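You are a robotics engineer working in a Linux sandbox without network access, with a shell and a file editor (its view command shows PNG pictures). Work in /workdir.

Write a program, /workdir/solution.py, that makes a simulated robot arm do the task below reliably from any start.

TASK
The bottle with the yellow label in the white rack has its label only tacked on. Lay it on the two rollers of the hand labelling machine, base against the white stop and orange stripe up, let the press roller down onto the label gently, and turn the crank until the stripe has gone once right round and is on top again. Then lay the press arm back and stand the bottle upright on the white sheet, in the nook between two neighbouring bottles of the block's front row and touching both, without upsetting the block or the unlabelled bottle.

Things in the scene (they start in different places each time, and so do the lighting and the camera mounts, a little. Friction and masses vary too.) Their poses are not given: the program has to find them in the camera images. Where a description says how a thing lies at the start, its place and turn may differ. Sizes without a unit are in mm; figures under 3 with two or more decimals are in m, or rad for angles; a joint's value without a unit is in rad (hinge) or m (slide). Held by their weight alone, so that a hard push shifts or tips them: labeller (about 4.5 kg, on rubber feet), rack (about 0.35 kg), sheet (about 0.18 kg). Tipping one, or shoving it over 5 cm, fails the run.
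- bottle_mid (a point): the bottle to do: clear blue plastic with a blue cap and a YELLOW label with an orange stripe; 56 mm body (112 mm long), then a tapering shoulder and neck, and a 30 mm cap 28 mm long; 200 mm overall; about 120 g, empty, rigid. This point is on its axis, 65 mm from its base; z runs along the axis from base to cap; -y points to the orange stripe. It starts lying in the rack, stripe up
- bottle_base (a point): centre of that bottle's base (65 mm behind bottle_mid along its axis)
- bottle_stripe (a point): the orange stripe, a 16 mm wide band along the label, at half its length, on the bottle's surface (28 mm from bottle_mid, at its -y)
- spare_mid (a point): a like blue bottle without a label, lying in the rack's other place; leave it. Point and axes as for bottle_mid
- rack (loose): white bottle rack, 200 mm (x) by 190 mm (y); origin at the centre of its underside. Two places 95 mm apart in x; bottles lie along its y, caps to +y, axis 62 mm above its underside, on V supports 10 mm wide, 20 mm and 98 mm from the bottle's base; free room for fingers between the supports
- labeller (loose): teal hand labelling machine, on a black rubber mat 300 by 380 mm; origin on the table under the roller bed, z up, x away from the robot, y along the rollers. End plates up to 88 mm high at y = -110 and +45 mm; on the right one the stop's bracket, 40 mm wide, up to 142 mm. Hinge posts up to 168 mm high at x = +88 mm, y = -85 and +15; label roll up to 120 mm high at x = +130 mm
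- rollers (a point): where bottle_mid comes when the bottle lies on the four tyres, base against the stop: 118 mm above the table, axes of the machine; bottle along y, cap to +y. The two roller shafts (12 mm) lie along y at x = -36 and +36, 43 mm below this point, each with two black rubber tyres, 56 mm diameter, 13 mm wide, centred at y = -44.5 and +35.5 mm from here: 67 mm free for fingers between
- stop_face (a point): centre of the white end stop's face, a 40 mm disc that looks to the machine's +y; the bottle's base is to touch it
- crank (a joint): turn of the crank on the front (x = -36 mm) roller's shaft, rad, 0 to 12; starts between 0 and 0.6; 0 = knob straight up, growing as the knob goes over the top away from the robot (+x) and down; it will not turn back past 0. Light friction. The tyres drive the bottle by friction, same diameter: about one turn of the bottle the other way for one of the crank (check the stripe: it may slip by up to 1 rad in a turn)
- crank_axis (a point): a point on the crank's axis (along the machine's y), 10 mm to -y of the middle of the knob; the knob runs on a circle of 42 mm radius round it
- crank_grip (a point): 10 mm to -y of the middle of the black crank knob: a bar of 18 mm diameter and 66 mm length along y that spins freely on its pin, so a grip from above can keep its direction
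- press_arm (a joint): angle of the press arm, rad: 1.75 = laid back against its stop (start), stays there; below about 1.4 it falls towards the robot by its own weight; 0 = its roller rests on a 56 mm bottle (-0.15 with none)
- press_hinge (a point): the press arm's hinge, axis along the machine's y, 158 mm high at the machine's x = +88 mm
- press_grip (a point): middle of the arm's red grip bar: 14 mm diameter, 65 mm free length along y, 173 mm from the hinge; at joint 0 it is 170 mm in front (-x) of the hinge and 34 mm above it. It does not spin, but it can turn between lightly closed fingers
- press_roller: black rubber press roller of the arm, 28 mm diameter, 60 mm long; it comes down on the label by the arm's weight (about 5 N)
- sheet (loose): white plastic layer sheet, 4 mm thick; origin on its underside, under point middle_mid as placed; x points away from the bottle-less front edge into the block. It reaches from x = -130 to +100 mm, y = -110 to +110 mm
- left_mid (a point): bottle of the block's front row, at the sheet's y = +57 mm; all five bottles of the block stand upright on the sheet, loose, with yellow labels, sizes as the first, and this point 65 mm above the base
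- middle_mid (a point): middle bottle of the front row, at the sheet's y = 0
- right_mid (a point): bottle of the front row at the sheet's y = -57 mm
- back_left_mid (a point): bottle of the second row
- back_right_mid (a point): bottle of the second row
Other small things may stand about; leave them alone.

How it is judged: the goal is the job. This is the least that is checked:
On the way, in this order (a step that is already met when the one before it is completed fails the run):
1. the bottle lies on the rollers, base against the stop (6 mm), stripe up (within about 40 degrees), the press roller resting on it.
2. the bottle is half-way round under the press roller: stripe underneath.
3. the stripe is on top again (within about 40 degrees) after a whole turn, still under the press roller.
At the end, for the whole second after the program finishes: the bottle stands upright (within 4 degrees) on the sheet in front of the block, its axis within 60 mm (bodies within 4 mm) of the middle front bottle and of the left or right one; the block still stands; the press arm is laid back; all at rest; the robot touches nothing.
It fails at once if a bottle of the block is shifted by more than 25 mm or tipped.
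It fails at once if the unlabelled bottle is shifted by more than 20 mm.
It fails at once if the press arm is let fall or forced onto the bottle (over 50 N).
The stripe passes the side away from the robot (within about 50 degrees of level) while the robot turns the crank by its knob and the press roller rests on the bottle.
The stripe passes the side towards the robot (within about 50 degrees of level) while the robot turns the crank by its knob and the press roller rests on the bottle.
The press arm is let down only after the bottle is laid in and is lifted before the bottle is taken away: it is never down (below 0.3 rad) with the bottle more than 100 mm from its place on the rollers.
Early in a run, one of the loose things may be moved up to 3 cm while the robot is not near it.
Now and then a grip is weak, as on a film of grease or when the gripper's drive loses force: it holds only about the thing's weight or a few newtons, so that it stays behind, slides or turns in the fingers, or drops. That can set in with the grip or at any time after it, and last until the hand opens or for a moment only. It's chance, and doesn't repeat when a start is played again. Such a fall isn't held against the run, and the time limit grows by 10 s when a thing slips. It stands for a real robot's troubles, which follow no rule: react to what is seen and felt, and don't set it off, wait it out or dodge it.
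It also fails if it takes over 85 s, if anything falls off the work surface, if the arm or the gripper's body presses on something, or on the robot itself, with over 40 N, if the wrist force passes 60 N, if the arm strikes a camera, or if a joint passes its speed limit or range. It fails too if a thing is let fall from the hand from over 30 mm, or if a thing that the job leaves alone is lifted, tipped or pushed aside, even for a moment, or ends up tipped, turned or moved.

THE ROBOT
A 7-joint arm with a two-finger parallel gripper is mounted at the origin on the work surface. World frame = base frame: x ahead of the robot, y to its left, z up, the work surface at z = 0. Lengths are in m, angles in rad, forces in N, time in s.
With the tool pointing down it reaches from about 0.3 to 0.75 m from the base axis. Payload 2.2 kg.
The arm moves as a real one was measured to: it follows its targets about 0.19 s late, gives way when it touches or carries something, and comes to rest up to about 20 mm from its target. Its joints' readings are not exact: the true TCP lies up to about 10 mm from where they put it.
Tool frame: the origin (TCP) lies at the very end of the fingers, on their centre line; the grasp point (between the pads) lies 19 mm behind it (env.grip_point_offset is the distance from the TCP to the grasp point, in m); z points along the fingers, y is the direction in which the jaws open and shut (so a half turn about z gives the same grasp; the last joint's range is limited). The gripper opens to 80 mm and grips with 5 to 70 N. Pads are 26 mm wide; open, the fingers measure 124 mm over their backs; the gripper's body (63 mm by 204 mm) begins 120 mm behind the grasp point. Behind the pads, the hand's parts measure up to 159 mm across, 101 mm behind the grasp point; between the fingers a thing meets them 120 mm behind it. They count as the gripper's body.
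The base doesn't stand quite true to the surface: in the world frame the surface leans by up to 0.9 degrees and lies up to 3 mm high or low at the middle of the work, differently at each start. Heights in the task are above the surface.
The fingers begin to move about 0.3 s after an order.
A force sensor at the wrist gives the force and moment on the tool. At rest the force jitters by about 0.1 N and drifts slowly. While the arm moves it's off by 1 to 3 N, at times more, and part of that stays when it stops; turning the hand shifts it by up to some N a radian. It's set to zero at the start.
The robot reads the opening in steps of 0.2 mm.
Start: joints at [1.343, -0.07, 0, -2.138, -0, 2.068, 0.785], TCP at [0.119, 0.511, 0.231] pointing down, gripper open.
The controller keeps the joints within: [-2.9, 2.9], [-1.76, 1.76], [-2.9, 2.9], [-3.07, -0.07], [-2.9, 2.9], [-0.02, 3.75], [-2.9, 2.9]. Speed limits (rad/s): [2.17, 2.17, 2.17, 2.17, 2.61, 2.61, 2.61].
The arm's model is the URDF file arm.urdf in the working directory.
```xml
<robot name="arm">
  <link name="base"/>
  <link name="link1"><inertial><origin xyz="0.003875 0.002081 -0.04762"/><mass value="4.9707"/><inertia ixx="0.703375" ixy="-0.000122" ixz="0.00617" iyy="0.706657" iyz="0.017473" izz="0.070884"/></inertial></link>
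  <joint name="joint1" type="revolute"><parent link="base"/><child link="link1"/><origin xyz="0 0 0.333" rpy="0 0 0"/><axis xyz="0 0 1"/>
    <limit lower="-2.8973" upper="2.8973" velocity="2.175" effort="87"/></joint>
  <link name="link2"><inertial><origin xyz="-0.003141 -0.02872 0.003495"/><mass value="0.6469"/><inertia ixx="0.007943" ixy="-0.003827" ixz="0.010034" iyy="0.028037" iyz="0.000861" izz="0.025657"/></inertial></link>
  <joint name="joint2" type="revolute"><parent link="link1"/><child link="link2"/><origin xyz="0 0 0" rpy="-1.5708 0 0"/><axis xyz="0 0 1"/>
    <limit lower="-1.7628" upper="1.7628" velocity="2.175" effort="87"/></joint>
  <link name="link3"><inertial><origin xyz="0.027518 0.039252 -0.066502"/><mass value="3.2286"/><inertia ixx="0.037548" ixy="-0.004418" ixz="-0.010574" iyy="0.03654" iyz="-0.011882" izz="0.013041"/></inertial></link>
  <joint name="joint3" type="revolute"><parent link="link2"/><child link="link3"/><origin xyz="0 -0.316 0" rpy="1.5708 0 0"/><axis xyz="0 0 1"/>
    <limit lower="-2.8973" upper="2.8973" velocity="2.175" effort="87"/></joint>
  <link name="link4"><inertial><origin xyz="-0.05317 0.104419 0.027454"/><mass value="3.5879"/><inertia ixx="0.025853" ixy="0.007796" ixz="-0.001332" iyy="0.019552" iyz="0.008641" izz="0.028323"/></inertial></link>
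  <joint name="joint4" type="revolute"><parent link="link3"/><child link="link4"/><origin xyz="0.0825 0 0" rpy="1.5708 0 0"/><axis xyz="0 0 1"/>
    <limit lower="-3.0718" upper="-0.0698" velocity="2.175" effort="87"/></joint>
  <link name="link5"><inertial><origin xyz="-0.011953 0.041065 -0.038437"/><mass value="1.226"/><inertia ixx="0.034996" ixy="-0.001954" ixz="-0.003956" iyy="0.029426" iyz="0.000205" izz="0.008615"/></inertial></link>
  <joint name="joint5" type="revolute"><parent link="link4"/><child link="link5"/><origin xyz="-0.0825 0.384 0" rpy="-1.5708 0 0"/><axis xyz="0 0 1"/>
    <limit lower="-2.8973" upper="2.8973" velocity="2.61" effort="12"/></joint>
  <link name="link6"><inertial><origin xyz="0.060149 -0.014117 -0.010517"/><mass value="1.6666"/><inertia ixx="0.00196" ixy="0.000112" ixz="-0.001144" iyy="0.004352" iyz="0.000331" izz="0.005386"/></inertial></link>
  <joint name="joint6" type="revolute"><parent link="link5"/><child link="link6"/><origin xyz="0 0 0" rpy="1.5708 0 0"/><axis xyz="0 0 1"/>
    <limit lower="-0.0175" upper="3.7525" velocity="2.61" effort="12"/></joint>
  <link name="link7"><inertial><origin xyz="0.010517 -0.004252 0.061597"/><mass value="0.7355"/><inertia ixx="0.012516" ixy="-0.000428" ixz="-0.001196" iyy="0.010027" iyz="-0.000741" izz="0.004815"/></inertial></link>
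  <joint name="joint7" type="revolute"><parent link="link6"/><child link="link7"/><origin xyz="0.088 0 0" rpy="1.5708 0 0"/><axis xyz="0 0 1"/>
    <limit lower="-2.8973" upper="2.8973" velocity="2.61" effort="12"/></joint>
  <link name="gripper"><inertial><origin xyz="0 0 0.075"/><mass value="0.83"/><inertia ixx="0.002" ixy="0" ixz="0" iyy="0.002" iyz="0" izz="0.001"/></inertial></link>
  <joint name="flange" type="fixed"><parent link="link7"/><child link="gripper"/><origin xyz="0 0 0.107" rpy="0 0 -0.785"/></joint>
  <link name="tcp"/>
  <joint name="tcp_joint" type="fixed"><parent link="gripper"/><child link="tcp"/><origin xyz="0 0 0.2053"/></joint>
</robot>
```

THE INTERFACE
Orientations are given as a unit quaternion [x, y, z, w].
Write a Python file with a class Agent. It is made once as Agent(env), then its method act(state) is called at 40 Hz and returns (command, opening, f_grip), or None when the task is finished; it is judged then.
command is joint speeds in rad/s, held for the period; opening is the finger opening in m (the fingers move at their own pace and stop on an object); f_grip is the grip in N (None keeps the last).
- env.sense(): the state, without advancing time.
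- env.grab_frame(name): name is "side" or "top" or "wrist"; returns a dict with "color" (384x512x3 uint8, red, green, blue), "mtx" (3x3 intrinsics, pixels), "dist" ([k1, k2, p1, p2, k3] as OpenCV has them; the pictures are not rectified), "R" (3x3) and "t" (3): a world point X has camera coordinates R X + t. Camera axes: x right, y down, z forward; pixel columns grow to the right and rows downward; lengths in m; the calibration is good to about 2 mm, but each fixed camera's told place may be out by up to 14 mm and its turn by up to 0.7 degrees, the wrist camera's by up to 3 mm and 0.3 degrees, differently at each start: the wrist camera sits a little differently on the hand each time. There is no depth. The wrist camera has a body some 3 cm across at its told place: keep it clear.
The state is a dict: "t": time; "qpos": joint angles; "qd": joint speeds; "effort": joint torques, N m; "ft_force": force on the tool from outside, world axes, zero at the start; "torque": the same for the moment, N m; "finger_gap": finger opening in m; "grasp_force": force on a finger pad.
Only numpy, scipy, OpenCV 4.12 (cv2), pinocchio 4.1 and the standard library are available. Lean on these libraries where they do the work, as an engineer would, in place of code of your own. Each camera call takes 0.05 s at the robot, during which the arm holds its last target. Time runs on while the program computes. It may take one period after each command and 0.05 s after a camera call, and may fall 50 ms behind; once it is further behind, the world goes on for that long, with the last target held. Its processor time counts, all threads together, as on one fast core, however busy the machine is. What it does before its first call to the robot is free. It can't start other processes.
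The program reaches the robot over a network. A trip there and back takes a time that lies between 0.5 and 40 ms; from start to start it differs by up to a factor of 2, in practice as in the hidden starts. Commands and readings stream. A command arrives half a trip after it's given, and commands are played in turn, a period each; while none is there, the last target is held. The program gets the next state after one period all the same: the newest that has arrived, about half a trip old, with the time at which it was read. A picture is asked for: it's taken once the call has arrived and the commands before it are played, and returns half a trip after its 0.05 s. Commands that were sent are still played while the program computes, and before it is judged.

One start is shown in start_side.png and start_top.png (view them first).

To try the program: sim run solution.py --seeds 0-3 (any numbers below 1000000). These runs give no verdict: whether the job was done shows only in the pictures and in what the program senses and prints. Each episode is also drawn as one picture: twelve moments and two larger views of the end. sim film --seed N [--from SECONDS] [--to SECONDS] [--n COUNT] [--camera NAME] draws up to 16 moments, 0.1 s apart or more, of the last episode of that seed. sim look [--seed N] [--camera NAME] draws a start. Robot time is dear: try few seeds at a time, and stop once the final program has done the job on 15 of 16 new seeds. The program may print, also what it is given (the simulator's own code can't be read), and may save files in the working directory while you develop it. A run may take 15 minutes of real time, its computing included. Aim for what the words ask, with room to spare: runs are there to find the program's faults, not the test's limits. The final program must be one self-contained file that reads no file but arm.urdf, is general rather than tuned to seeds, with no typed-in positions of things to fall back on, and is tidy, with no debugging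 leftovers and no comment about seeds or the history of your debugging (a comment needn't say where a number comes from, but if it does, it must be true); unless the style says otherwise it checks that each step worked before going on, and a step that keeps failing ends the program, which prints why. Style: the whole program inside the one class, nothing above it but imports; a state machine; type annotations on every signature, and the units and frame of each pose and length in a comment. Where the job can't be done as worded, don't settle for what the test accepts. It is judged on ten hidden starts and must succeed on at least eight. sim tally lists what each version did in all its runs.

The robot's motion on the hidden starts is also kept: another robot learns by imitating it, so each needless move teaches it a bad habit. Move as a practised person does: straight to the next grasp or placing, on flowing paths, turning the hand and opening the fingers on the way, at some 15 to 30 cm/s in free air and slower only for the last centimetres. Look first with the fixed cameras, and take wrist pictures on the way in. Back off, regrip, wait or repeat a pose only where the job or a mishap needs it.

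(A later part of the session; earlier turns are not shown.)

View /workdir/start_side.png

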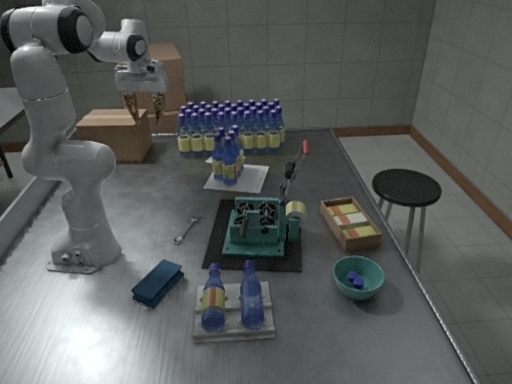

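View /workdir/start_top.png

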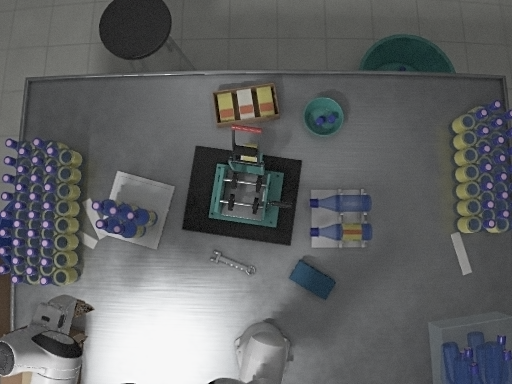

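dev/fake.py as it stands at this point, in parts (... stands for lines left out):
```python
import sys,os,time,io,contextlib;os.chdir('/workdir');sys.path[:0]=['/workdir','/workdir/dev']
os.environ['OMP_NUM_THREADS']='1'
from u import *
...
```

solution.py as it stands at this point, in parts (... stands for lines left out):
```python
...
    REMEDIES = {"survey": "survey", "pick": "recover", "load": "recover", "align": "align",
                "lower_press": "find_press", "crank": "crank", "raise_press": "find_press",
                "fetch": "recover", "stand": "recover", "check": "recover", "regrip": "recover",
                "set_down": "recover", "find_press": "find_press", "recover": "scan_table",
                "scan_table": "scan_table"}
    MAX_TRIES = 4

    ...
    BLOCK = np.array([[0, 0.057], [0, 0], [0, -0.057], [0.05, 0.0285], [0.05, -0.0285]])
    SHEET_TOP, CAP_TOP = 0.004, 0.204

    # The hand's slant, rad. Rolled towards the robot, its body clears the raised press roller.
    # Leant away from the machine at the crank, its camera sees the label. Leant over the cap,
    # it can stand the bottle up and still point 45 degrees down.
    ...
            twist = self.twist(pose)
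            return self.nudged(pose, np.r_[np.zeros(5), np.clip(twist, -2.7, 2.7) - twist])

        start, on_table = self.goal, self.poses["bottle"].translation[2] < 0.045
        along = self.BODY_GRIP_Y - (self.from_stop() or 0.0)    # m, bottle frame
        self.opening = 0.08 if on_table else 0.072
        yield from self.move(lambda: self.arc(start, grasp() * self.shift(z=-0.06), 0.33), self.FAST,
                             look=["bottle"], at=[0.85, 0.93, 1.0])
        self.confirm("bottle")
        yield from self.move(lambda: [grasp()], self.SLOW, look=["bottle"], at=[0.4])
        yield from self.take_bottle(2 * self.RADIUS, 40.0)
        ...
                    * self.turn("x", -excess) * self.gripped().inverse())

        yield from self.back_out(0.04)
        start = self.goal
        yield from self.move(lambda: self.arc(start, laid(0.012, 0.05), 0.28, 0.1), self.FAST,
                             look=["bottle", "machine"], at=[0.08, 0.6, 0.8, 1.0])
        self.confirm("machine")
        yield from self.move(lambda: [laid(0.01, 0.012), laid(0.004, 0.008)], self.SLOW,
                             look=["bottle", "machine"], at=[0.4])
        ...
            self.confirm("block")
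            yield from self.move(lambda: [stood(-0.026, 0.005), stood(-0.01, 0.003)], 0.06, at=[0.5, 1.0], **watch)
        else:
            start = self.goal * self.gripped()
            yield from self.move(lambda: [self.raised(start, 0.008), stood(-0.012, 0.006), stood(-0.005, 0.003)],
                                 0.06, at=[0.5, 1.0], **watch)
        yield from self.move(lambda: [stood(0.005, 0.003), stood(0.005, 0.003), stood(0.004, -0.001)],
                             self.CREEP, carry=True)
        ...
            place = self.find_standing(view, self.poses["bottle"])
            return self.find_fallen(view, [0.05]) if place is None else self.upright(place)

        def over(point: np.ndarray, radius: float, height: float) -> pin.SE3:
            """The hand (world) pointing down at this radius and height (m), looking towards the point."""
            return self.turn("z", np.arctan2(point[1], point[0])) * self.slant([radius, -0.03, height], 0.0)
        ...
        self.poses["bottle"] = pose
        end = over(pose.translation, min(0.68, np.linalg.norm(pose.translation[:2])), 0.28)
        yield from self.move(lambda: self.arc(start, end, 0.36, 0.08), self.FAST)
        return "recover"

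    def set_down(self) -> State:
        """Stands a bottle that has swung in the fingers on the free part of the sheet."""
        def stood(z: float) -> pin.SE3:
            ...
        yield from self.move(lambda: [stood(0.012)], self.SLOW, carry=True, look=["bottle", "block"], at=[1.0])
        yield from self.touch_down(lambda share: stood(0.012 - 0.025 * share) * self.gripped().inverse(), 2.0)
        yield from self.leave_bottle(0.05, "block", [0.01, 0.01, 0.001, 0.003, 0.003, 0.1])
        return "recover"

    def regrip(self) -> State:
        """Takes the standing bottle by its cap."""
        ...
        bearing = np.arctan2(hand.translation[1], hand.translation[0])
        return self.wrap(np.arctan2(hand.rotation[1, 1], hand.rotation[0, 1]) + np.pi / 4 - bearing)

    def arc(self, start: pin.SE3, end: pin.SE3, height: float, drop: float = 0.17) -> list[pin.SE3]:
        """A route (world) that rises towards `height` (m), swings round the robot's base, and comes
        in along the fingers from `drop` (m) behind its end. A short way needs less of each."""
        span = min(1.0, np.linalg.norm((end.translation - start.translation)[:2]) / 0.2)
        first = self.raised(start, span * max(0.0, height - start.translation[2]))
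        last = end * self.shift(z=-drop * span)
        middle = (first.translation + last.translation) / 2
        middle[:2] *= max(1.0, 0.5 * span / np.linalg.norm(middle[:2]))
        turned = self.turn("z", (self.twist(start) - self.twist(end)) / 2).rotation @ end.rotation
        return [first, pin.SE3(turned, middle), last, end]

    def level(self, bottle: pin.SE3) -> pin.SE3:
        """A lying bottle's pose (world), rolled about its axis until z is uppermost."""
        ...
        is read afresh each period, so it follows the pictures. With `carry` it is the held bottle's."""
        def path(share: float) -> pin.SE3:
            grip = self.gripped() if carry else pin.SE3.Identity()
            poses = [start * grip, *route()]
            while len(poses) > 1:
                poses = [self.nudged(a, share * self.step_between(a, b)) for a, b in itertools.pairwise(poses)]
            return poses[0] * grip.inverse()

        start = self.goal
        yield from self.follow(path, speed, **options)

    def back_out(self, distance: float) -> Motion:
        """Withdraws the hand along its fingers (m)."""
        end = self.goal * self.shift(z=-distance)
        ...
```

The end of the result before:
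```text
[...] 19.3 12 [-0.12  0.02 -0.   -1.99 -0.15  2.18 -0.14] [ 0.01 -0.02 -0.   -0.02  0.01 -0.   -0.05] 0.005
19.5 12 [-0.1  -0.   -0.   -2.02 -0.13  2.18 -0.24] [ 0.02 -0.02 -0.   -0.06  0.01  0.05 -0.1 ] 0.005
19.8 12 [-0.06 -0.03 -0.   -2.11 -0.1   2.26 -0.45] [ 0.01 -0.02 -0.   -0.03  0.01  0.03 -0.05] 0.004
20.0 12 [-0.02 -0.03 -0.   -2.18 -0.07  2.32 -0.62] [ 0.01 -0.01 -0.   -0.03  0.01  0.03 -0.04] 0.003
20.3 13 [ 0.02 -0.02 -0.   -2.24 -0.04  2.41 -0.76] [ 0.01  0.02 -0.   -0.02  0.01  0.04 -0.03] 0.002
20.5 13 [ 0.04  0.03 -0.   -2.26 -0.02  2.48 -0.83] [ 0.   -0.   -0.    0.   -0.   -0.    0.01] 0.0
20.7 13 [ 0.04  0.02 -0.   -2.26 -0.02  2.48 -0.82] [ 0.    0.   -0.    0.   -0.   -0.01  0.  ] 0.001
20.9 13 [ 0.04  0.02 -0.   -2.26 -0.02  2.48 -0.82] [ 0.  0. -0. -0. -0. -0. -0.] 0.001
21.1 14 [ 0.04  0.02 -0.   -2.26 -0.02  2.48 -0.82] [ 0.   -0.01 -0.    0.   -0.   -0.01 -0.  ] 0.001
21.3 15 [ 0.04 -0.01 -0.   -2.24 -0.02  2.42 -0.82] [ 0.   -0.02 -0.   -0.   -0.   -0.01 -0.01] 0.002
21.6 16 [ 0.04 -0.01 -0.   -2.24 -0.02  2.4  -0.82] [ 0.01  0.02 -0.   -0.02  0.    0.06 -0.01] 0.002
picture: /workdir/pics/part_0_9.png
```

View /workdir/pics/a.png

View /workdir/pics/b.png

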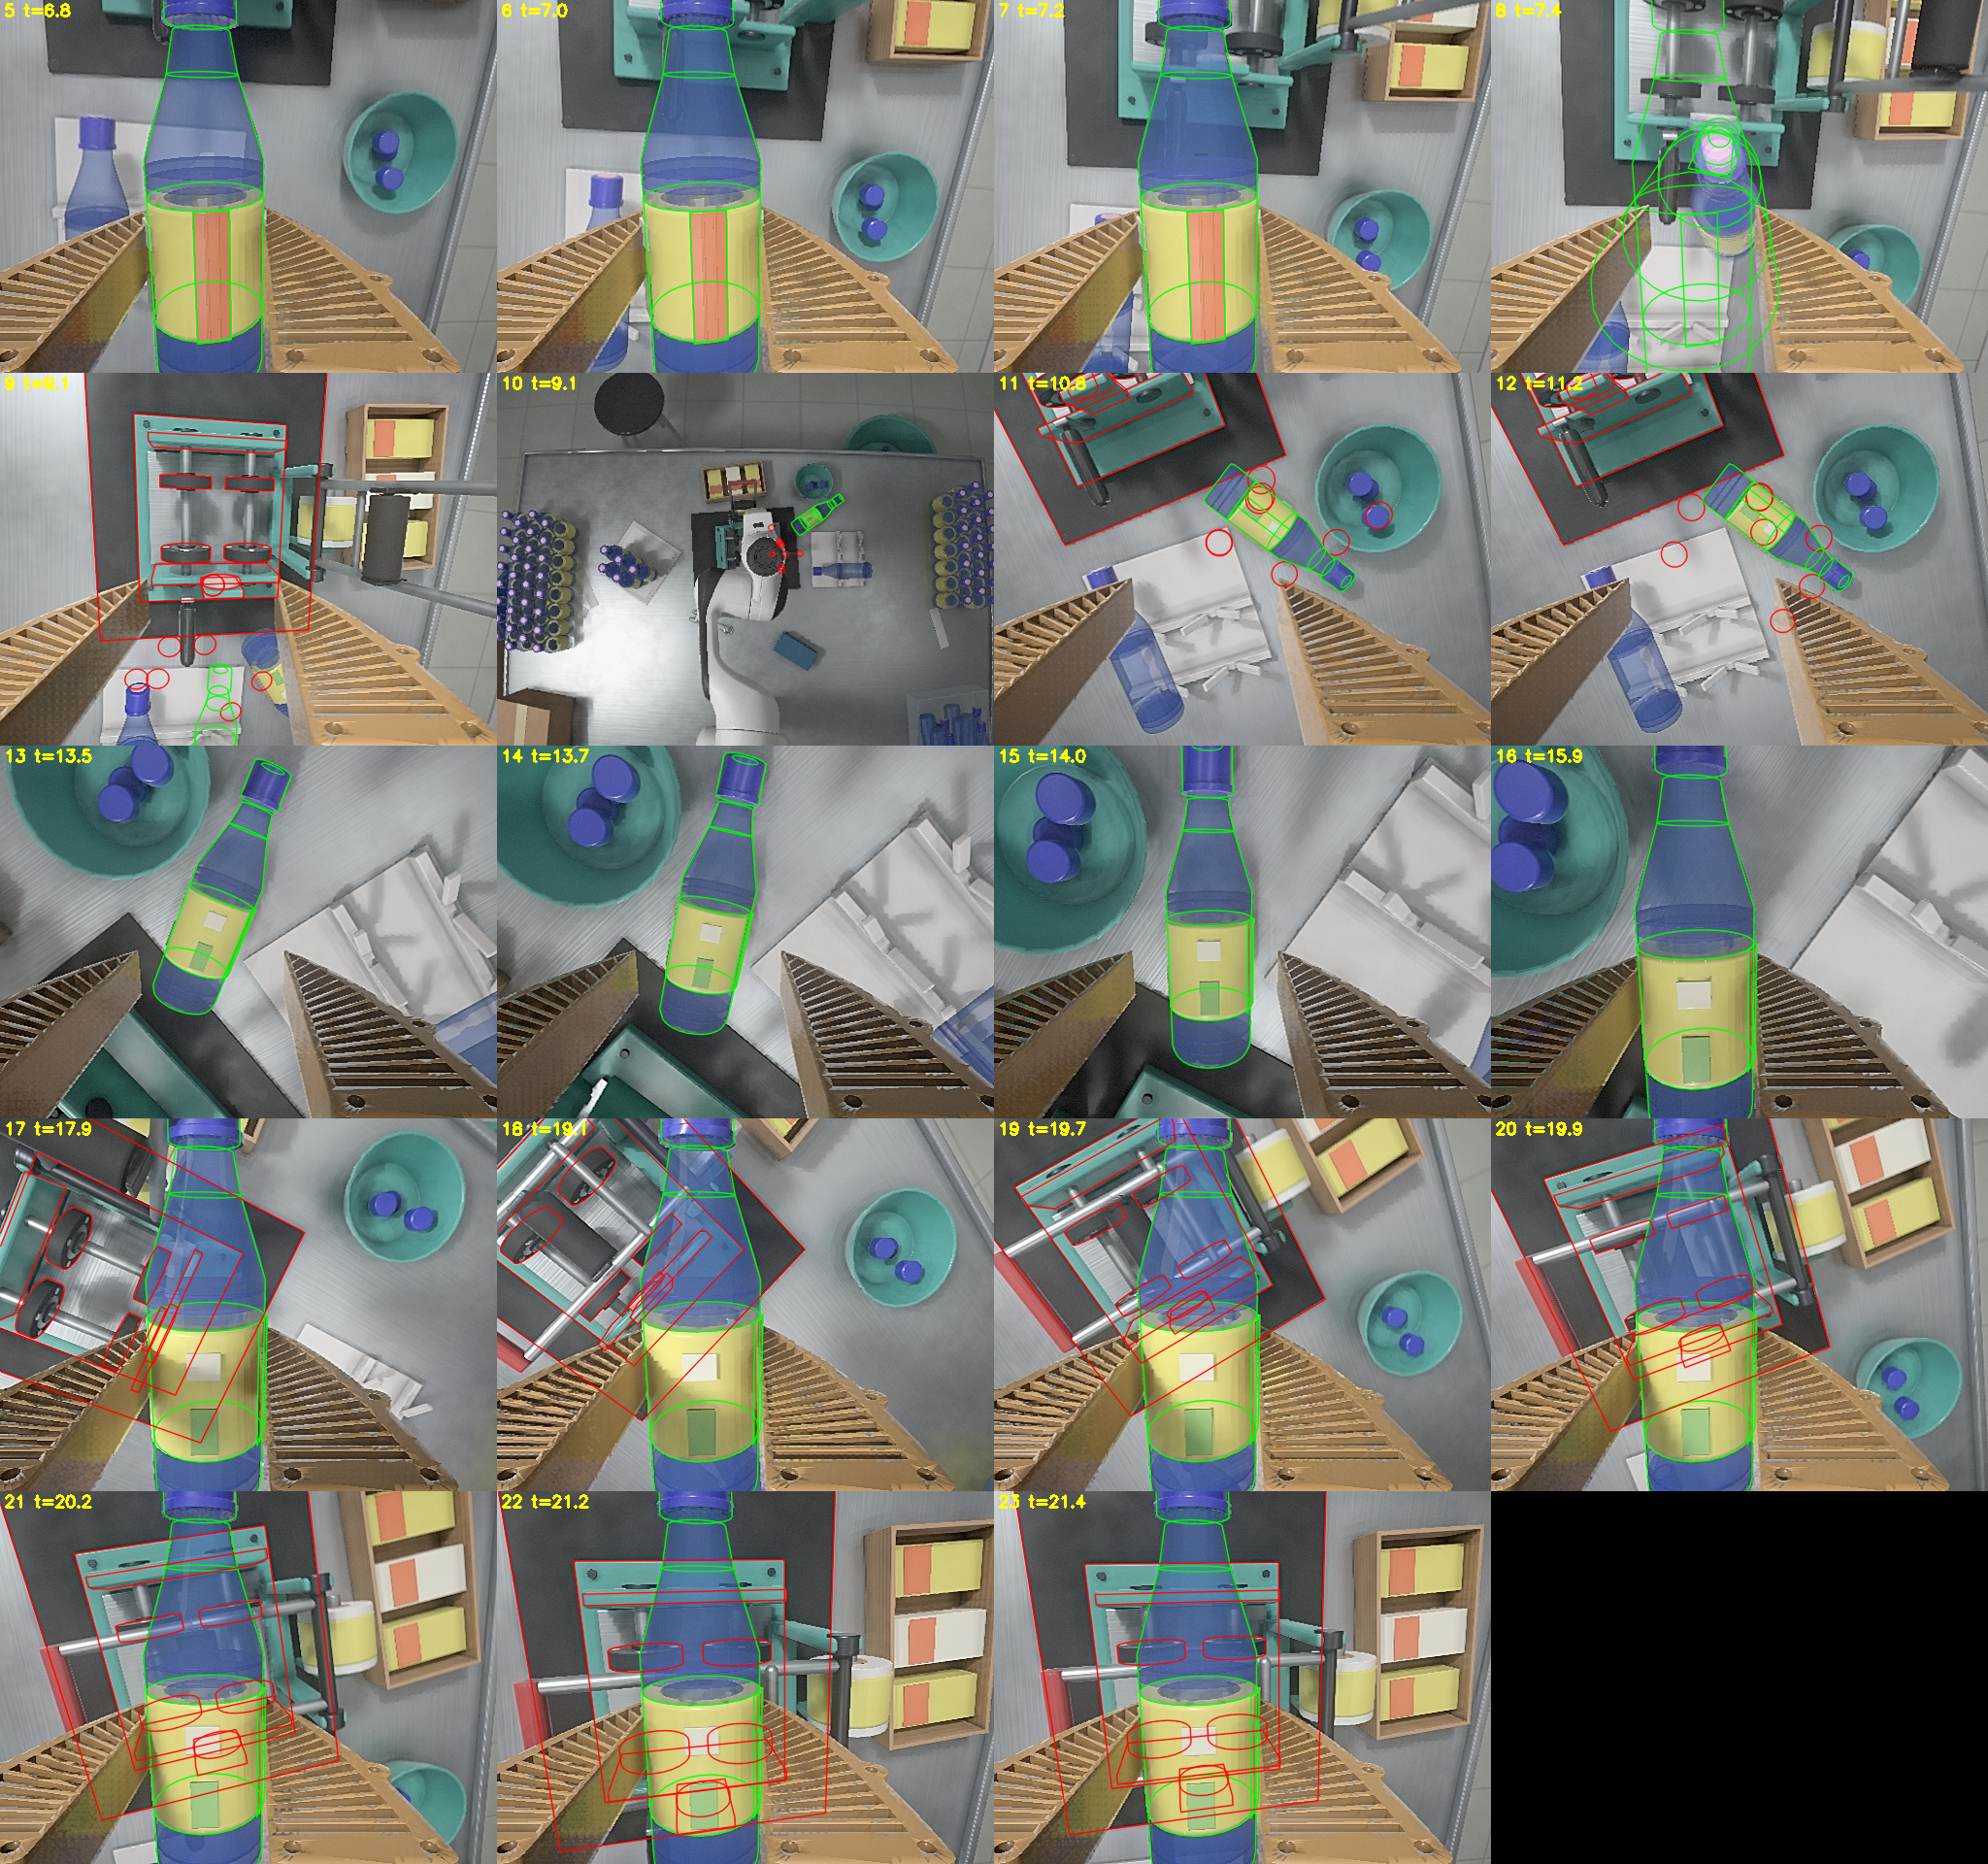

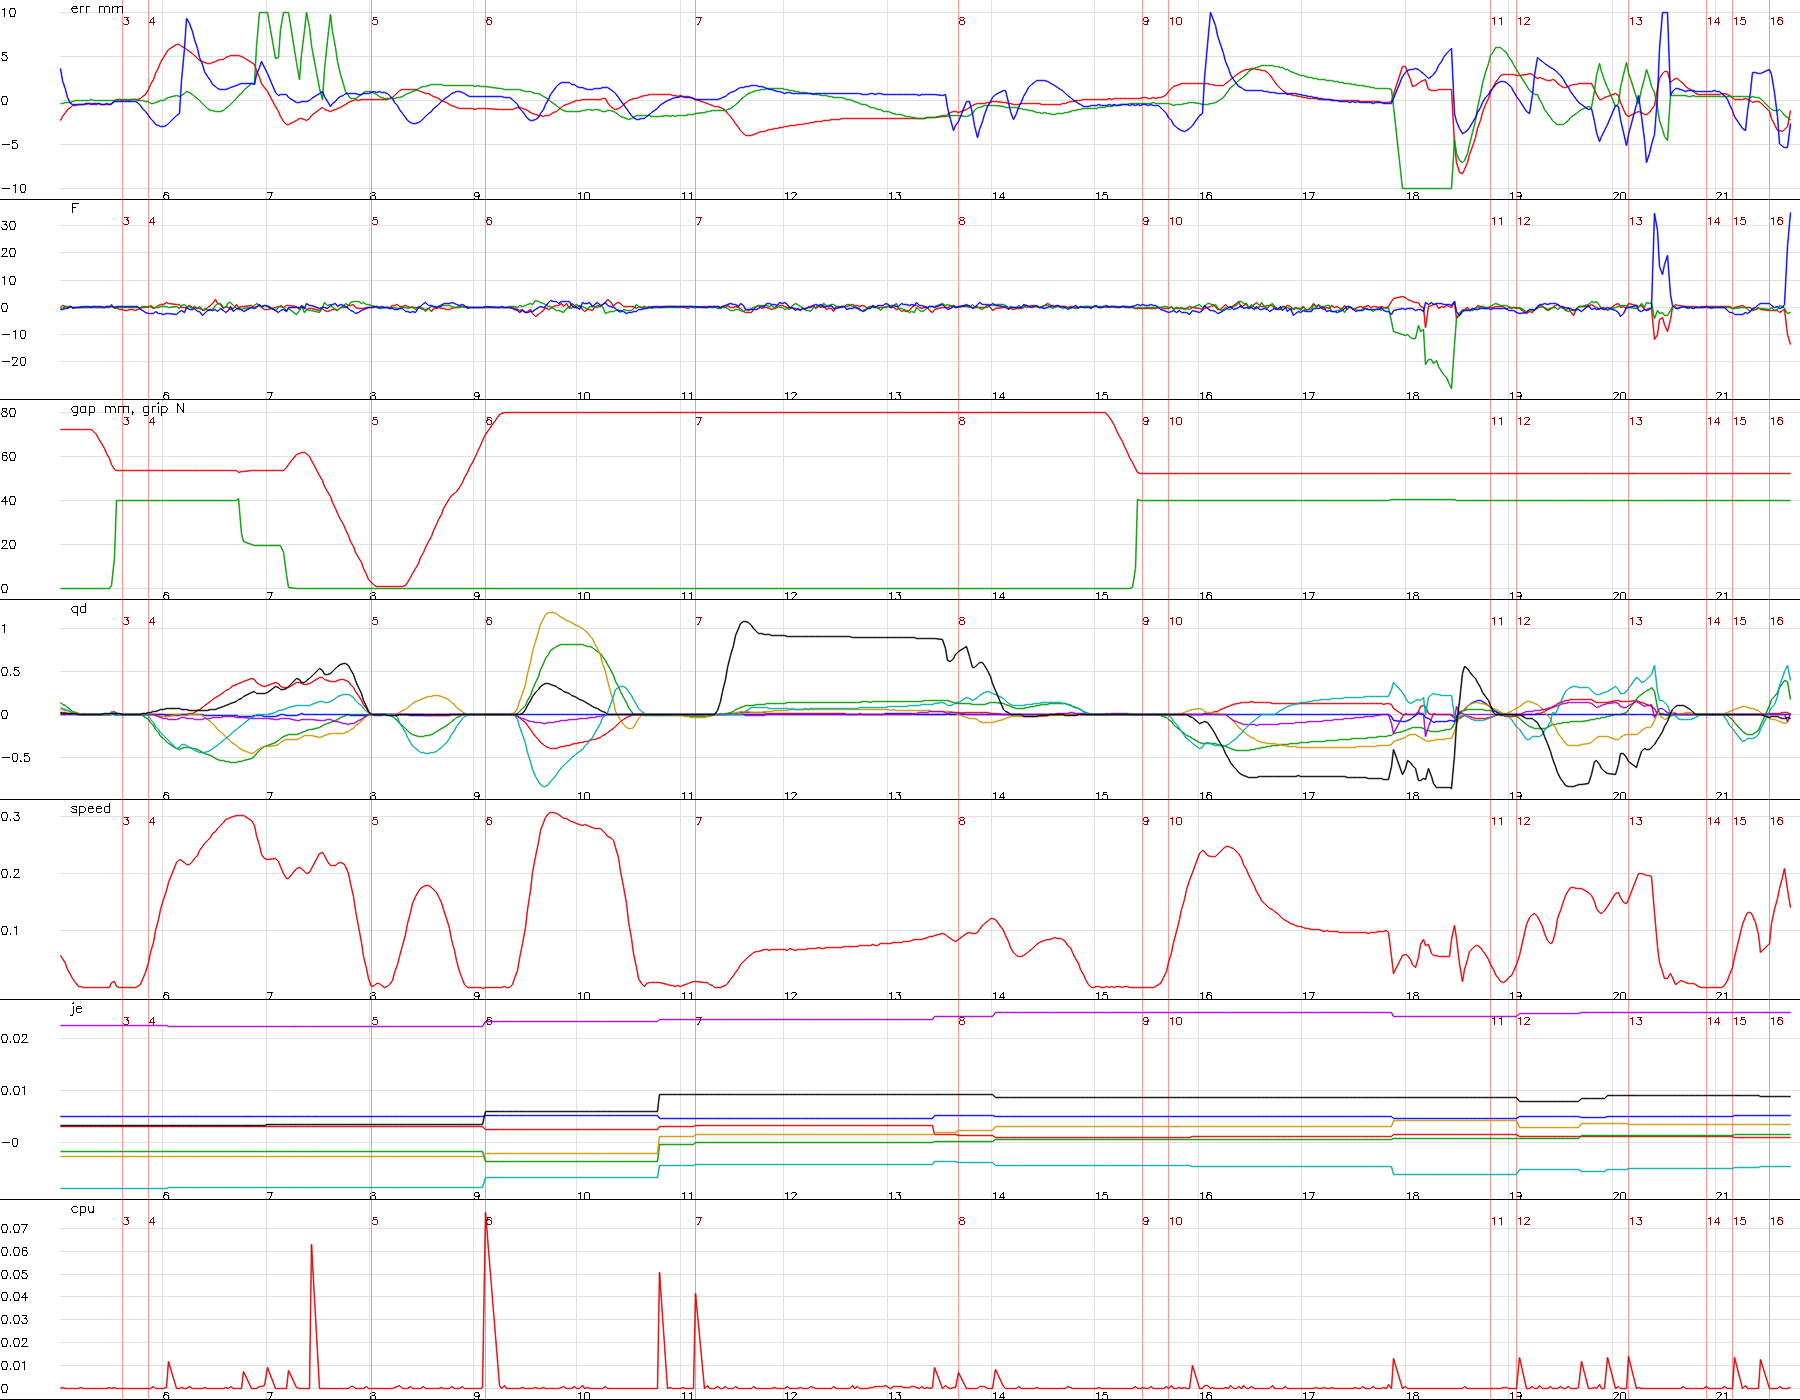

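```bash
cd /workdir && python3 - <<'P'
s=open('solution.py').read()
def rep(a,b,n=1):
    global s
    assert s.count(a)==n,(a,s.count(a));s=s.replace(a,b)
def between(a,b,new):
    global s
    i=s.index(a);j=s.index(b,i);s=s[:i]+new+s[j:]
rep('''        span = min(1.0, np.linalg.norm((end.translation - start.translation)[:2]) / 0.2)
''','''        twist = self.twist(start) - self.twist(end)    # rad
        span = min(1.0, max(np.linalg.norm((end.translation - start.translation)[:2]) / 0.2, abs(twist)))
''')
rep('''        middle[:2] *= max(1.0, 0.5 * span / np.linalg.norm(middle[:2]))
        turned = self.turn("z", (self.twist(start) - self.twist(end)) / 2).rotation @ end.rotation
        return [first, pin.SE3(turned, middle), last, end]
''','''        radii = [np.linalg.norm(point[:2]) for point in (first.translation, last.translation, middle)]    # m
        middle[:2] *= max(1.0, min(0.5, radii[0], radii[1]) / radii[2])
        return [first, pin.SE3(self.turn("z", twist / 2).rotation @ end.rotation, middle), last, end]

    def bezier(self, poses: list[pin.SE3], share: float) -> pin.SE3:
        while len(poses) > 1:
            poses = [self.nudged(a, share * self.step_between(a, b)) for a, b in itertools.pairwise(poses)]
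        return poses[0]

    def clearance(self, hand: pin.SE3) -> float:
        """From the hand at this pose (world), and what it holds, to the nearest tall thing: m."""
        balls = np.array(self.HAND_BALLS)
        if self.held:
            balls = np.vstack([balls, [[*self.poses["bottle"].act(np.array([0, y, 0])), radius]
                                       for y, radius in self.BOTTLE_BALLS]])
        frames = {**self.poses, "press": self.press_pose(self.press_angle)}    # m, world
        gaps = []
        for name, low, high in self.OBSTACLES:
            local = frames[name].inverse() * hand
            centres = balls[:, :3] @ local.rotation.T + local.translation
            gaps.append(np.linalg.norm(centres - np.clip(centres, low, high), axis=1) - balls[:, 3])
        return np.min(gaps)
''')
rep('''            poses = [start * grip, *route()]
            while len(poses) > 1:
                poses = [self.nudged(a, share * self.step_between(a, b)) for a, b in itertools.pairwise(poses)]
            return poses[0] * grip.inverse()
''','''            return self.bezier([start * grip, *route()], share) * grip.inverse()
''')
rep('''    def back_out(self''','''    def travel(self, end: Callable[[], pin.SE3], height: float, drop: float, **options: Any) -> Motion:
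        """Takes the hand to `end` (world) along an `arc`; or, if a tall thing is in that way, over the top."""
        start = self.goal
        direct = [start, *self.arc(start, end(), height, drop)]
        if min(self.clearance(self.bezier(direct, share)) for share in np.linspace(0.1, 0.9, 17)) < 0.004:
            first, last = (self.raised(pose, self.OVER_ALL - pose.translation[2]) for pose in (start, end()))
            yield from self.move(lambda: [first], self.FAST)
            yield from self.move(lambda: self.arc(first, last, 0.0, 0.0), self.FAST)
            start = last
        yield from self.move(lambda: self.arc(start, end(), height, drop), self.FAST, **options)

    def back_out(self''')
rep("height: float, drop: float = 0.17)","height: float, drop: float)")
rep('''        start, on_table = self.goal, self.poses["bottle"].translation[2] < 0.045
''','''        on_table = self.poses["bottle"].translation[2] < 0.045
''')
rep('''        yield from self.move(lambda: self.arc(start, grasp() * self.shift(z=-0.06), 0.33), self.FAST,
                             look=["bottle"], at=[0.85, 0.93, 1.0])
''','''        yield from self.travel(lambda: grasp() * self.shift(z=-0.06), 0.33, 0.17, look=["bottle"], at=[0.85, 0.93, 1.0])
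''')
rep('''        start = self.goal
        yield from self.move(lambda: self.arc(start, laid(0.012, 0.05), 0.28, 0.1), self.FAST,
                             look=["bottle", "machine"], at=[0.08, 0.6, 0.8, 1.0])
''','''        yield from self.travel(lambda: laid(0.012, 0.05), 0.25, 0.08, look=["bottle", "machine"], at=[0.08, 0.6, 0.8, 1.0])
''')
between('        def over(point','        return "recover"\n\n    def set_down','''        def go_over(point: np.ndarray, radius: float) -> Agent.Motion:
            """Holds the hand high, at this radius (m) in the direction of the point (m, world)."""
            bearing = np.arctan2(point[1], point[0])
            end = self.turn("z", bearing) * self.slant([radius, -0.03, self.OVER_ALL], 0.0)
            yield from self.travel(lambda: end, self.OVER_ALL, 0.0)

        pose = find()
        if pose is None:
            yield from go_over(self.goal.translation, 0.3)
            yield from self.wait(0.5)
            pose = find()
        if pose is None:
            raise self.Mishap("the bottle is not in the top picture")
        self.poses["bottle"] = pose
        yield from go_over(pose.translation, min(0.66, np.linalg.norm(pose.translation[:2])))
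''')
rep('''    # The hand's slant, rad.''','''    # For clearances, m: the hand as balls (x, y, z, radius; hand frame), the bottle likewise (y, radius;
    # bottle frame), and the tall things as boxes (frame, low corner, high corner).
    HAND_BALLS = [(0, -0.02, -0.005, 0.025), (0, 0.02, -0.005, 0.025), (0, -0.045, -0.06, 0.03), (0, 0.045, -0.06, 0.03),
                  (0, -0.07, -0.15, 0.045), (0, 0, -0.15, 0.045), (0, 0.07, -0.15, 0.045), (0.065, 0.022, -0.166, 0.03),
                  (0, 0, -0.25, 0.06)]
    BOTTLE_BALLS = [(-0.045, 0.033), (0.0, 0.03), (0.045, 0.03), (0.09, 0.02), (0.125, 0.02)]
    OBSTACLES = [("press", (-0.18, -0.05, -0.015), (0.01, 0.05, 0.042)),
                 ("machine", (0.075, -0.095, 0), (0.165, 0.025, 0.17)),        # hinge posts and label roll
                 ("machine", (-0.075, -0.2, 0), (0.02, -0.1, 0.142)),          # crank and stop
                 ("machine", (-0.075, -0.115, 0), (0.075, 0.05, 0.103)),       # roller bed
                 ("block", (-0.03, -0.087, 0), (0.08, 0.087, 0.204))]
    OVER_ALL = 0.39    # m: the hand passes over everything at this height

    # The hand's slant, rad.''')
open('solution.py','w').write(s)
P
cat > dev/t_drop.py <<'P'
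import sys;sys.path[:0]=['/workdir/dev'];sys.argv=['x']
from fake import *
class B(A):
    over=0
    def survey(s):
        yield from super().survey()
        g=np.random.default_rng(s.k);M=s.poses['machine']
        while True:
            p=np.r_[g.uniform(-.25,.25),g.uniform(-.5,.4),.028];P=M*s.shift(*p)*s.turn('z',g.uniform(-3.14,3.14))
            W=tf(P,BOT);Q=tf(M.inverse(),W);Bk=tf(s.poses['block'].inverse(),W)
            if .33<np.linalg.norm(P.translation[:2])<.72 and boxd(Q,(-96,-200,0),(165,78,200)).min()>.0 and boxd(Bk,(-30,-87,0),(80,87,200)).min()>0: break
        s.p=p;s.poses['bottle']=P;s.b0=s.shift(9,9,9)
        yield from s.move(lambda:[s.raised(s.goal0,.2),s.turn('z',.6)*s.slant([.45,0,.39],0)],.3)
        s.find_standing=lambda *a:None;s.find_fallen=lambda *a:P
        return 'scan_table'
    def start(s): super().start();s.goal0=s.goal
    def recover(s):
        yield;return 'pick'
    def lower_press(s):
        yield;return 'done'
def one(k):
    class C(B): pass
    C.k=k;keep=[];init=C.__init__
    def ini(s,e): init(s,e);keep.append(s)
    C.__init__=ini
    log,txt=run(k%24,0,cls=C);c={}
    for l in log:
        for n,v in l['cl'].items():
            if v<.004 and not l['st'].startswith('survey') and not n.endswith(('table','spare')) and not(n=='bot-mach' and l is not None and np.linalg.norm((pin.SE3(keep[0].lay['machine']).inverse()*pin.SE3(l['H'])).translation-Agent.ROLLERS)<.03): c[n,l['st']]=min(c.get((n,l['st']),9),round(v*1e3))
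    Q=np.array([l['q'] for l in log]);R=np.array([l['ref'][1] for l in log])
    return k,keep[0].p[:2].round(2),round(log[-1]['t'],1),log[-1]['st'],round(max(l['ik'] for l in log)*1e3),round(abs(np.diff(R,axis=0)).max()*40,1),c,[x for x in txt.splitlines() if ':' in x]
from multiprocessing import Pool
for r in Pool(4).map(one,range(80)): print(*r)
P
python3 dev/t_drop.py; sed -i 's/x\[0\]<.022/x[0]<.04/' dev/fake.py; python3 dev/fake.py kin | egrep "pick|load|^[0-9]"
```

```text
0 [-0.24  0.23] 12.5 lower_press9 0 1.4 {} []
1 [-0.24  0.18] 9.7 lower_press9 0 1.4 {} []
2 [-0.2   0.04] 10.8 lower_press9 0 1.4 {} []
3 [-0.21 -0.29] 18.4 lower_press9 0 1.4 {} []
4 [-0.21  0.05] 10.2 lower_press9 0 1.4 {} []
5 [-0.11 -0.45] 12.0 lower_press9 0 1.4 {} []
6 [-0.19 -0.45] 18.2 lower_press9 0 1.4 {} []
7 [-0.17  0.05] 14.8 lower_press9 0 1.4 {} []
8 [-0.01 -0.28] 14.3 lower_press11 0 1.4 {} []
9 [-0.25  0.25] 14.8 lower_press9 0 1.4 {} []
10 [0.09 0.26] 10.4 lower_press9 0 1.4 {} []
11 [-0.24 -0.37] 17.0 lower_press9 0 1.4 {} []
12 [ 0.09 -0.4 ] 19.9 lower_press11 0 1.4 {} []
13 [-0.12 -0.43] 16.8 lower_press9 0 1.4 {} []
14 [0.07 0.16] 10.0 lower_press9 0 1.5 {} []
15 [ 0.04 -0.28] 13.0 lower_press9 0 1.4 {} []
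16 [-0.17  0.12] 15.1 lower_press9 0 1.4 {} []
17 [-0.24 -0.27] 12.1 lower_press9 0 1.4 {} []
18 [-0.05  0.15] 11.4 lower_press9 0 1.4 {} []
19 [-0.04  0.33] 12.0 lower_press9 0 1.4 {} []
20 [-0.2   0.39] 12.5 lower_press11 0 1.4 {} []
21 [-0.21  0.07] 15.2 lower_press9 0 1.4 {} []
22 [-0.07 -0.32] 16.7 lower_press11 0 1.4 {} []
23 [-0.19  0.09] 11.9 lower_press9 0 1.4 {} []
24 [ 0.05 -0.46] 12.3 lower_press9 0 1.4 {} []
25 [-0.17 -0.5 ] 12.9 lower_press9 0 1.4 {} []
26 [-0.   -0.29] 17.2 lower_press11 0 1.4 {} []
27 [-0.24 -0.32] 11.9 lower_press9 0 1.4 {} []
28 [-0.23 -0.45] 12.2 lower_press9 0 1.4 {} []
29 [-0.12 -0.38] 15.6 lower_press9 0 1.4 {} []
30 [0.05 0.2 ] 12.6 lower_press9 0 1.4 {} []
31 [-0.22 -0.34] 16.1 lower_press9 0 1.4 {} []
32 [-0.17  0.02] 10.2 lower_press9 0 1.4 {} []
33 [ 0.01 -0.28] 17.4 lower_press11 0 1.4 {} []
34 [ 0.13 -0.34] 20.1 lower_press11 0 1.4 {} []
35 [-0.23 -0.47] 13.3 lower_press9 0 1.4 {} []
36 [-0.16 -0.14] 16.6 lower_press9 0 1.4 {} []
37 [-0.13 -0.38] 13.0 lower_press9 0 1.5 {} []
38 [-0.01 -0.28] 13.0 lower_press9 0 1.4 {} []
39 [-0.17 -0.29] 16.7 lower_press9 0 1.4 {} []
40 [-0.22  0.12] 12.7 lower_press9 0 1.4 {} []
41 [ 0.13 -0.36] 14.2 lower_press11 30 2.0 {} []
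42 [ 0.1  -0.42] 18.8 lower_press11 0 1.4 {} []
43 [ 0.08 -0.46] 18.2 lower_press11 0 1.4 {} []
44 [-0.19 -0.27] 11.2 lower_press9 0 1.4 {} []
45 [ 0.06 -0.46] 17.7 lower_press11 0 1.4 {} []
46 [0.06 0.2 ] 9.6 lower_press9 0 1.4 {} []
47 [0.12 0.18] 10.0 lower_press9 0 1.4 {} []
48 [-0.14 -0.41] 14.7 lower_press9 0 1.4 {} []
49 [-0.19  0.3 ] 10.0 lower_press9 0 1.4 {} []
50 [-0.22  0.  ] 10.0 lower_press9 0 1.4 {} []
51 [-0.14  0.21] 12.1 lower_press9 0 1.4 {} []
52 [-0.05 -0.49] 12.7 lower_press9 0 1.4 {} []
53 [-0.24  0.15] 10.8 lower_press9 0 1.4 {} []
54 [ 0.04 -0.42] 11.7 lower_press9 0 1.4 {} []
55 [ 0.01 -0.45] 18.0 lower_press11 0 1.4 {} []
56 [-0.12 -0.47] 13.0 lower_press9 0 1.5 {} []
57 [-0.04  0.15] 11.2 lower_press9 0 1.4 {} []
58 [-0.1  -0.38] 11.7 lower_press9 0 1.4 {} []
59 [0.04 0.24] 14.1 lower_press9 0 1.4 {} []
60 [-0.09 -0.48] 15.3 lower_press9 0 1.4 {} []
61 [-0.06  0.19] 9.8 lower_press9 0 1.4 {} []
62 [0.05 0.17] 12.1 lower_press9 0 1.4 {} []
63 [ 0.   -0.32] 15.6 lower_press11 0 1.4 {} []
64 [-0.22  0.26] 12.0 lower_press9 0 1.4 {} []
65 [-0.11 -0.46] 13.9 lower_press9 0 1.4 {} []
66 [-0.18  0.16] 12.1 lower_press9 0 1.4 {('body-block', 'pick4'): -2, ('body-block', 'load5'): -2, ('body-block', 'load6'): 2} []
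67 [-0.04 -0.39] 11.5 lower_press9 0 1.4 {} []
68 [-0.16 -0.35] 18.8 lower_press9 0 1.4 {} []
69 [-0.03  0.17] 10.3 lower_press9 0 1.4 {('body-block', 'pick4'): -2, ('body-block', 'load5'): -2, ('body-block', 'load6'): -2} []
70 [-0.06  0.15] 10.6 lower_press9 0 1.4 {} []
71 [ 0.07 -0.32] 17.5 lower_press11 0 1.4 {} []
72 [-0.19  0.14] 11.0 lower_press9 0 1.4 {} []
73 [ 0.11 -0.43] 16.7 lower_press11 0 1.4 {} []
74 [-0.25  0.17] 12.8 lower_press9 0 1.4 {} []
75 [-0.14 -0.36] 12.8 lower_press9 0 1.5 {} []
76 [ 0.11 -0.43] 14.2 lower_press11 0 1.4 {} []
77 [0.15 0.18] 11.9 lower_press11 0 2.4 {} []
78 [0.09 0.27] 12.2 lower_press9 0 1.4 {} []
79 [-0.23 -0.42] 14.0 lower_press9 0 1.4 {} []
0 40.1 [-0.84 -0.74 -0.04 -2.72 -0.6   1.62 -1.98] [ 1.34  0.5   0.04 -1.68  0.83  2.7   0.79] 1.75 0.0 crank14 
1 39.6 [-0.54 -0.58 -0.03 -2.76 -0.6   1.47 -1.76] [ 1.34  0.73  0.06 -1.18  0.7   2.71  0.79] 1.76 0.0 crank14 
2 40.2 [-0.78 -0.68 -0.04 -2.6  -0.59  1.57 -1.68] [ 1.34  0.62  0.05 -1.49  0.8   2.68  0.82] 1.7 0.0 crank14 
3 39.6 [-0.68 -0.64 -0.04 -2.58 -0.7   1.39 -1.71] [ 1.34  0.74  0.06 -1.15  0.67  2.66  0.79] 1.36 0.0 crank14 
4 39.2 [-0.64 -0.89 -0.04 -2.81 -0.55  1.52 -1.69] [ 1.34  0.64  0.04 -1.52  0.96  2.87  0.85] 1.85 0.0 crank14 
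5 39.4 [-0.63 -0.64 -0.04 -2.69 -0.52  1.38 -1.73] [ 1.34  0.8   0.06 -1.07  0.68  2.78  0.82] 1.72 0.0 crank14 
6 39.3 [-0.61 -0.66 -0.03 -2.79 -0.58  1.53 -1.85] [ 1.34  0.52  0.04 -1.53  0.72  2.71  0.79] 1.83 0.0 crank14 
7 40.4 [-0.74 -0.65 -0.04 -2.58 -0.57  1.53 -1.66] [ 1.34  0.67  0.05 -1.47  0.8   2.66  0.8 ] 1.76 0.0 crank14 
8 40.0 [-0.62 -0.59 -0.03 -2.77 -0.6   1.63 -1.76] [ 1.34  0.58  0.05 -1.69  0.86  2.71  0.79] 1.78 0.0 crank14 
9 39.6 [-0.56 -0.56 -0.04 -2.56 -0.7   1.59 -1.7 ] [ 1.34  0.61  0.05 -1.42  0.78  2.65  0.79] 1.36 0.0 crank14 
10 39.8 [-0.74 -0.68 -0.04 -2.67 -0.62  1.63 -2.06] [ 1.34  0.52  0.04 -1.6   0.83  2.69  0.78] 1.67 0.0 crank14 
11 39.8 [-0.82 -0.78 -0.03 -2.74 -0.59  1.41 -1.98] [ 1.34  0.68  0.05 -1.26  0.68  2.7   0.79] 1.78 0.0 crank14 
12 39.7 [-0.58 -0.59 -0.04 -2.7  -0.56  1.56 -1.72] [ 1.34  0.57  0.05 -1.54  0.8   2.69  0.79] 1.84 0.0 crank14 
13 39.4 [-0.61 -0.71 -0.05 -2.67 -0.59  1.42 -1.66] [ 1.34  0.75  0.06 -1.14  0.69  2.78  0.8 ] 1.69 0.0 crank14 
14 40.0 [-0.8  -0.7  -0.04 -2.61 -0.83  1.36 -1.91] [ 1.34  0.74  0.04 -1.45  0.6   2.65  0.79] 1.64 0.0 fetch23 
15 39.5 [-0.54 -0.56 -0.04 -2.66 -0.55  1.53 -1.7 ] [ 1.34  0.65  0.06 -1.32  0.75  2.68  0.79] 1.84 0.0 crank14 
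16 40.4 [-0.76 -0.66 -0.04 -2.62 -0.62  1.59 -1.7 ] [ 1.34  0.58  0.05 -1.52  0.79  2.67  0.79] 1.64 0.0 crank14 
17 39.6 [-0.64 -0.61 -0.03 -2.73 -0.65  1.68 -1.76] [ 1.34  0.46  0.04 -1.68  0.9   2.7   0.79] 1.61 0.0 crank14 
18 39.7 [-0.59 -0.6  -0.04 -2.71 -0.53  1.51 -1.72] [ 1.34  0.61  0.04 -1.58  0.82  2.68  0.79] 1.94 0.0 crank14 
19 39.5 [-0.62 -0.65 -0.04 -2.64 -0.56  1.52 -1.69] [ 1.34  0.64  0.04 -1.53  0.78  2.73  0.79] 1.83 0.0 crank14 
20 40.4 [-0.95 -0.8  -0.02 -2.83 -0.7   1.64 -2.12] [ 1.34  0.49  0.03 -1.8   0.81  2.72  0.79] 1.49 0.0 crank14 
21 39.8 [-0.55 -0.55 -0.04 -2.61 -0.58  1.28 -1.68] [ 1.34  0.94  0.07 -0.9   0.7   2.67  0.79] 1.74 0.0 crank14 
22 39.6 [-0.75 -0.73 -0.03 -2.75 -0.69  1.61 -1.89] [ 1.34  0.49  0.05 -1.58  0.78  2.71  0.79] 1.49 0.0 crank14 
23 39.2 [-0.55 -0.64 -0.03 -2.74 -0.52  1.51 -1.73] [ 1.34  0.58  0.05 -1.48  0.8   2.77  0.79] 1.96 0.0 crank14 
24 39.7 [-0.55 -0.55 -0.04 -2.61 -0.5   1.21 -1.68] [ 1.34  0.95  0.08 -0.86  0.7   2.67  0.79] 1.74 0.0 crank14 
25 39.9 [-0.55 -0.55 -0.04 -2.61 -0.58  1.28 -1.68] [ 1.34  0.96  0.08 -0.88  0.71  2.67  0.79] 1.74 0.0 crank14 
26 40.0 [-0.8  -0.7  -0.04 -2.61 -0.83  1.35 -1.91] [ 1.34  0.74  0.04 -1.46  0.57  2.65  0.79] 1.64 0.0 fetch23 
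27 39.4 [-0.63 -0.64 -0.04 -2.69 -0.46  1.27 -1.73] [ 1.34  0.77  0.06 -1.1   0.67  2.78  0.82] 1.72 0.0 crank14 
  0.0 s  pick
  5.1 s  load
('fing-table', 'pick2') 36 8
('fing-spare', 'pick2') 7 14
('fing-table', 'load3') 38 21
('fing-spare', 'load3') 17 21
('bot-table', 'load3') 34 21
('bot-spare', 'load3') 39 13
('fing-press', 'load4') 30 8
('fing-spare', 'load4') 17 14
('bot-press', 'load4') 35 8
('bot-spare', 'load4') 38 20
('body-press', 'load5') 35 20
('fing-mach', 'load5') 21 23
('fing-press', 'load5') 35 1
('bot-mach', 'load5') 9 2
('bot-knob', 'load5') 39 14
('body-press', 'load6') 16 21
('fing-mach', 'load6') 4 17
('fing-press', 'load6') 36 6
('bot-mach', 'load6') -2 1
('bot-knob', 'load6') 27 1
('body-press', 'load7') 16 21
('fing-mach', 'load7') 10 4
('fing-press', 'load7') 34 18
```

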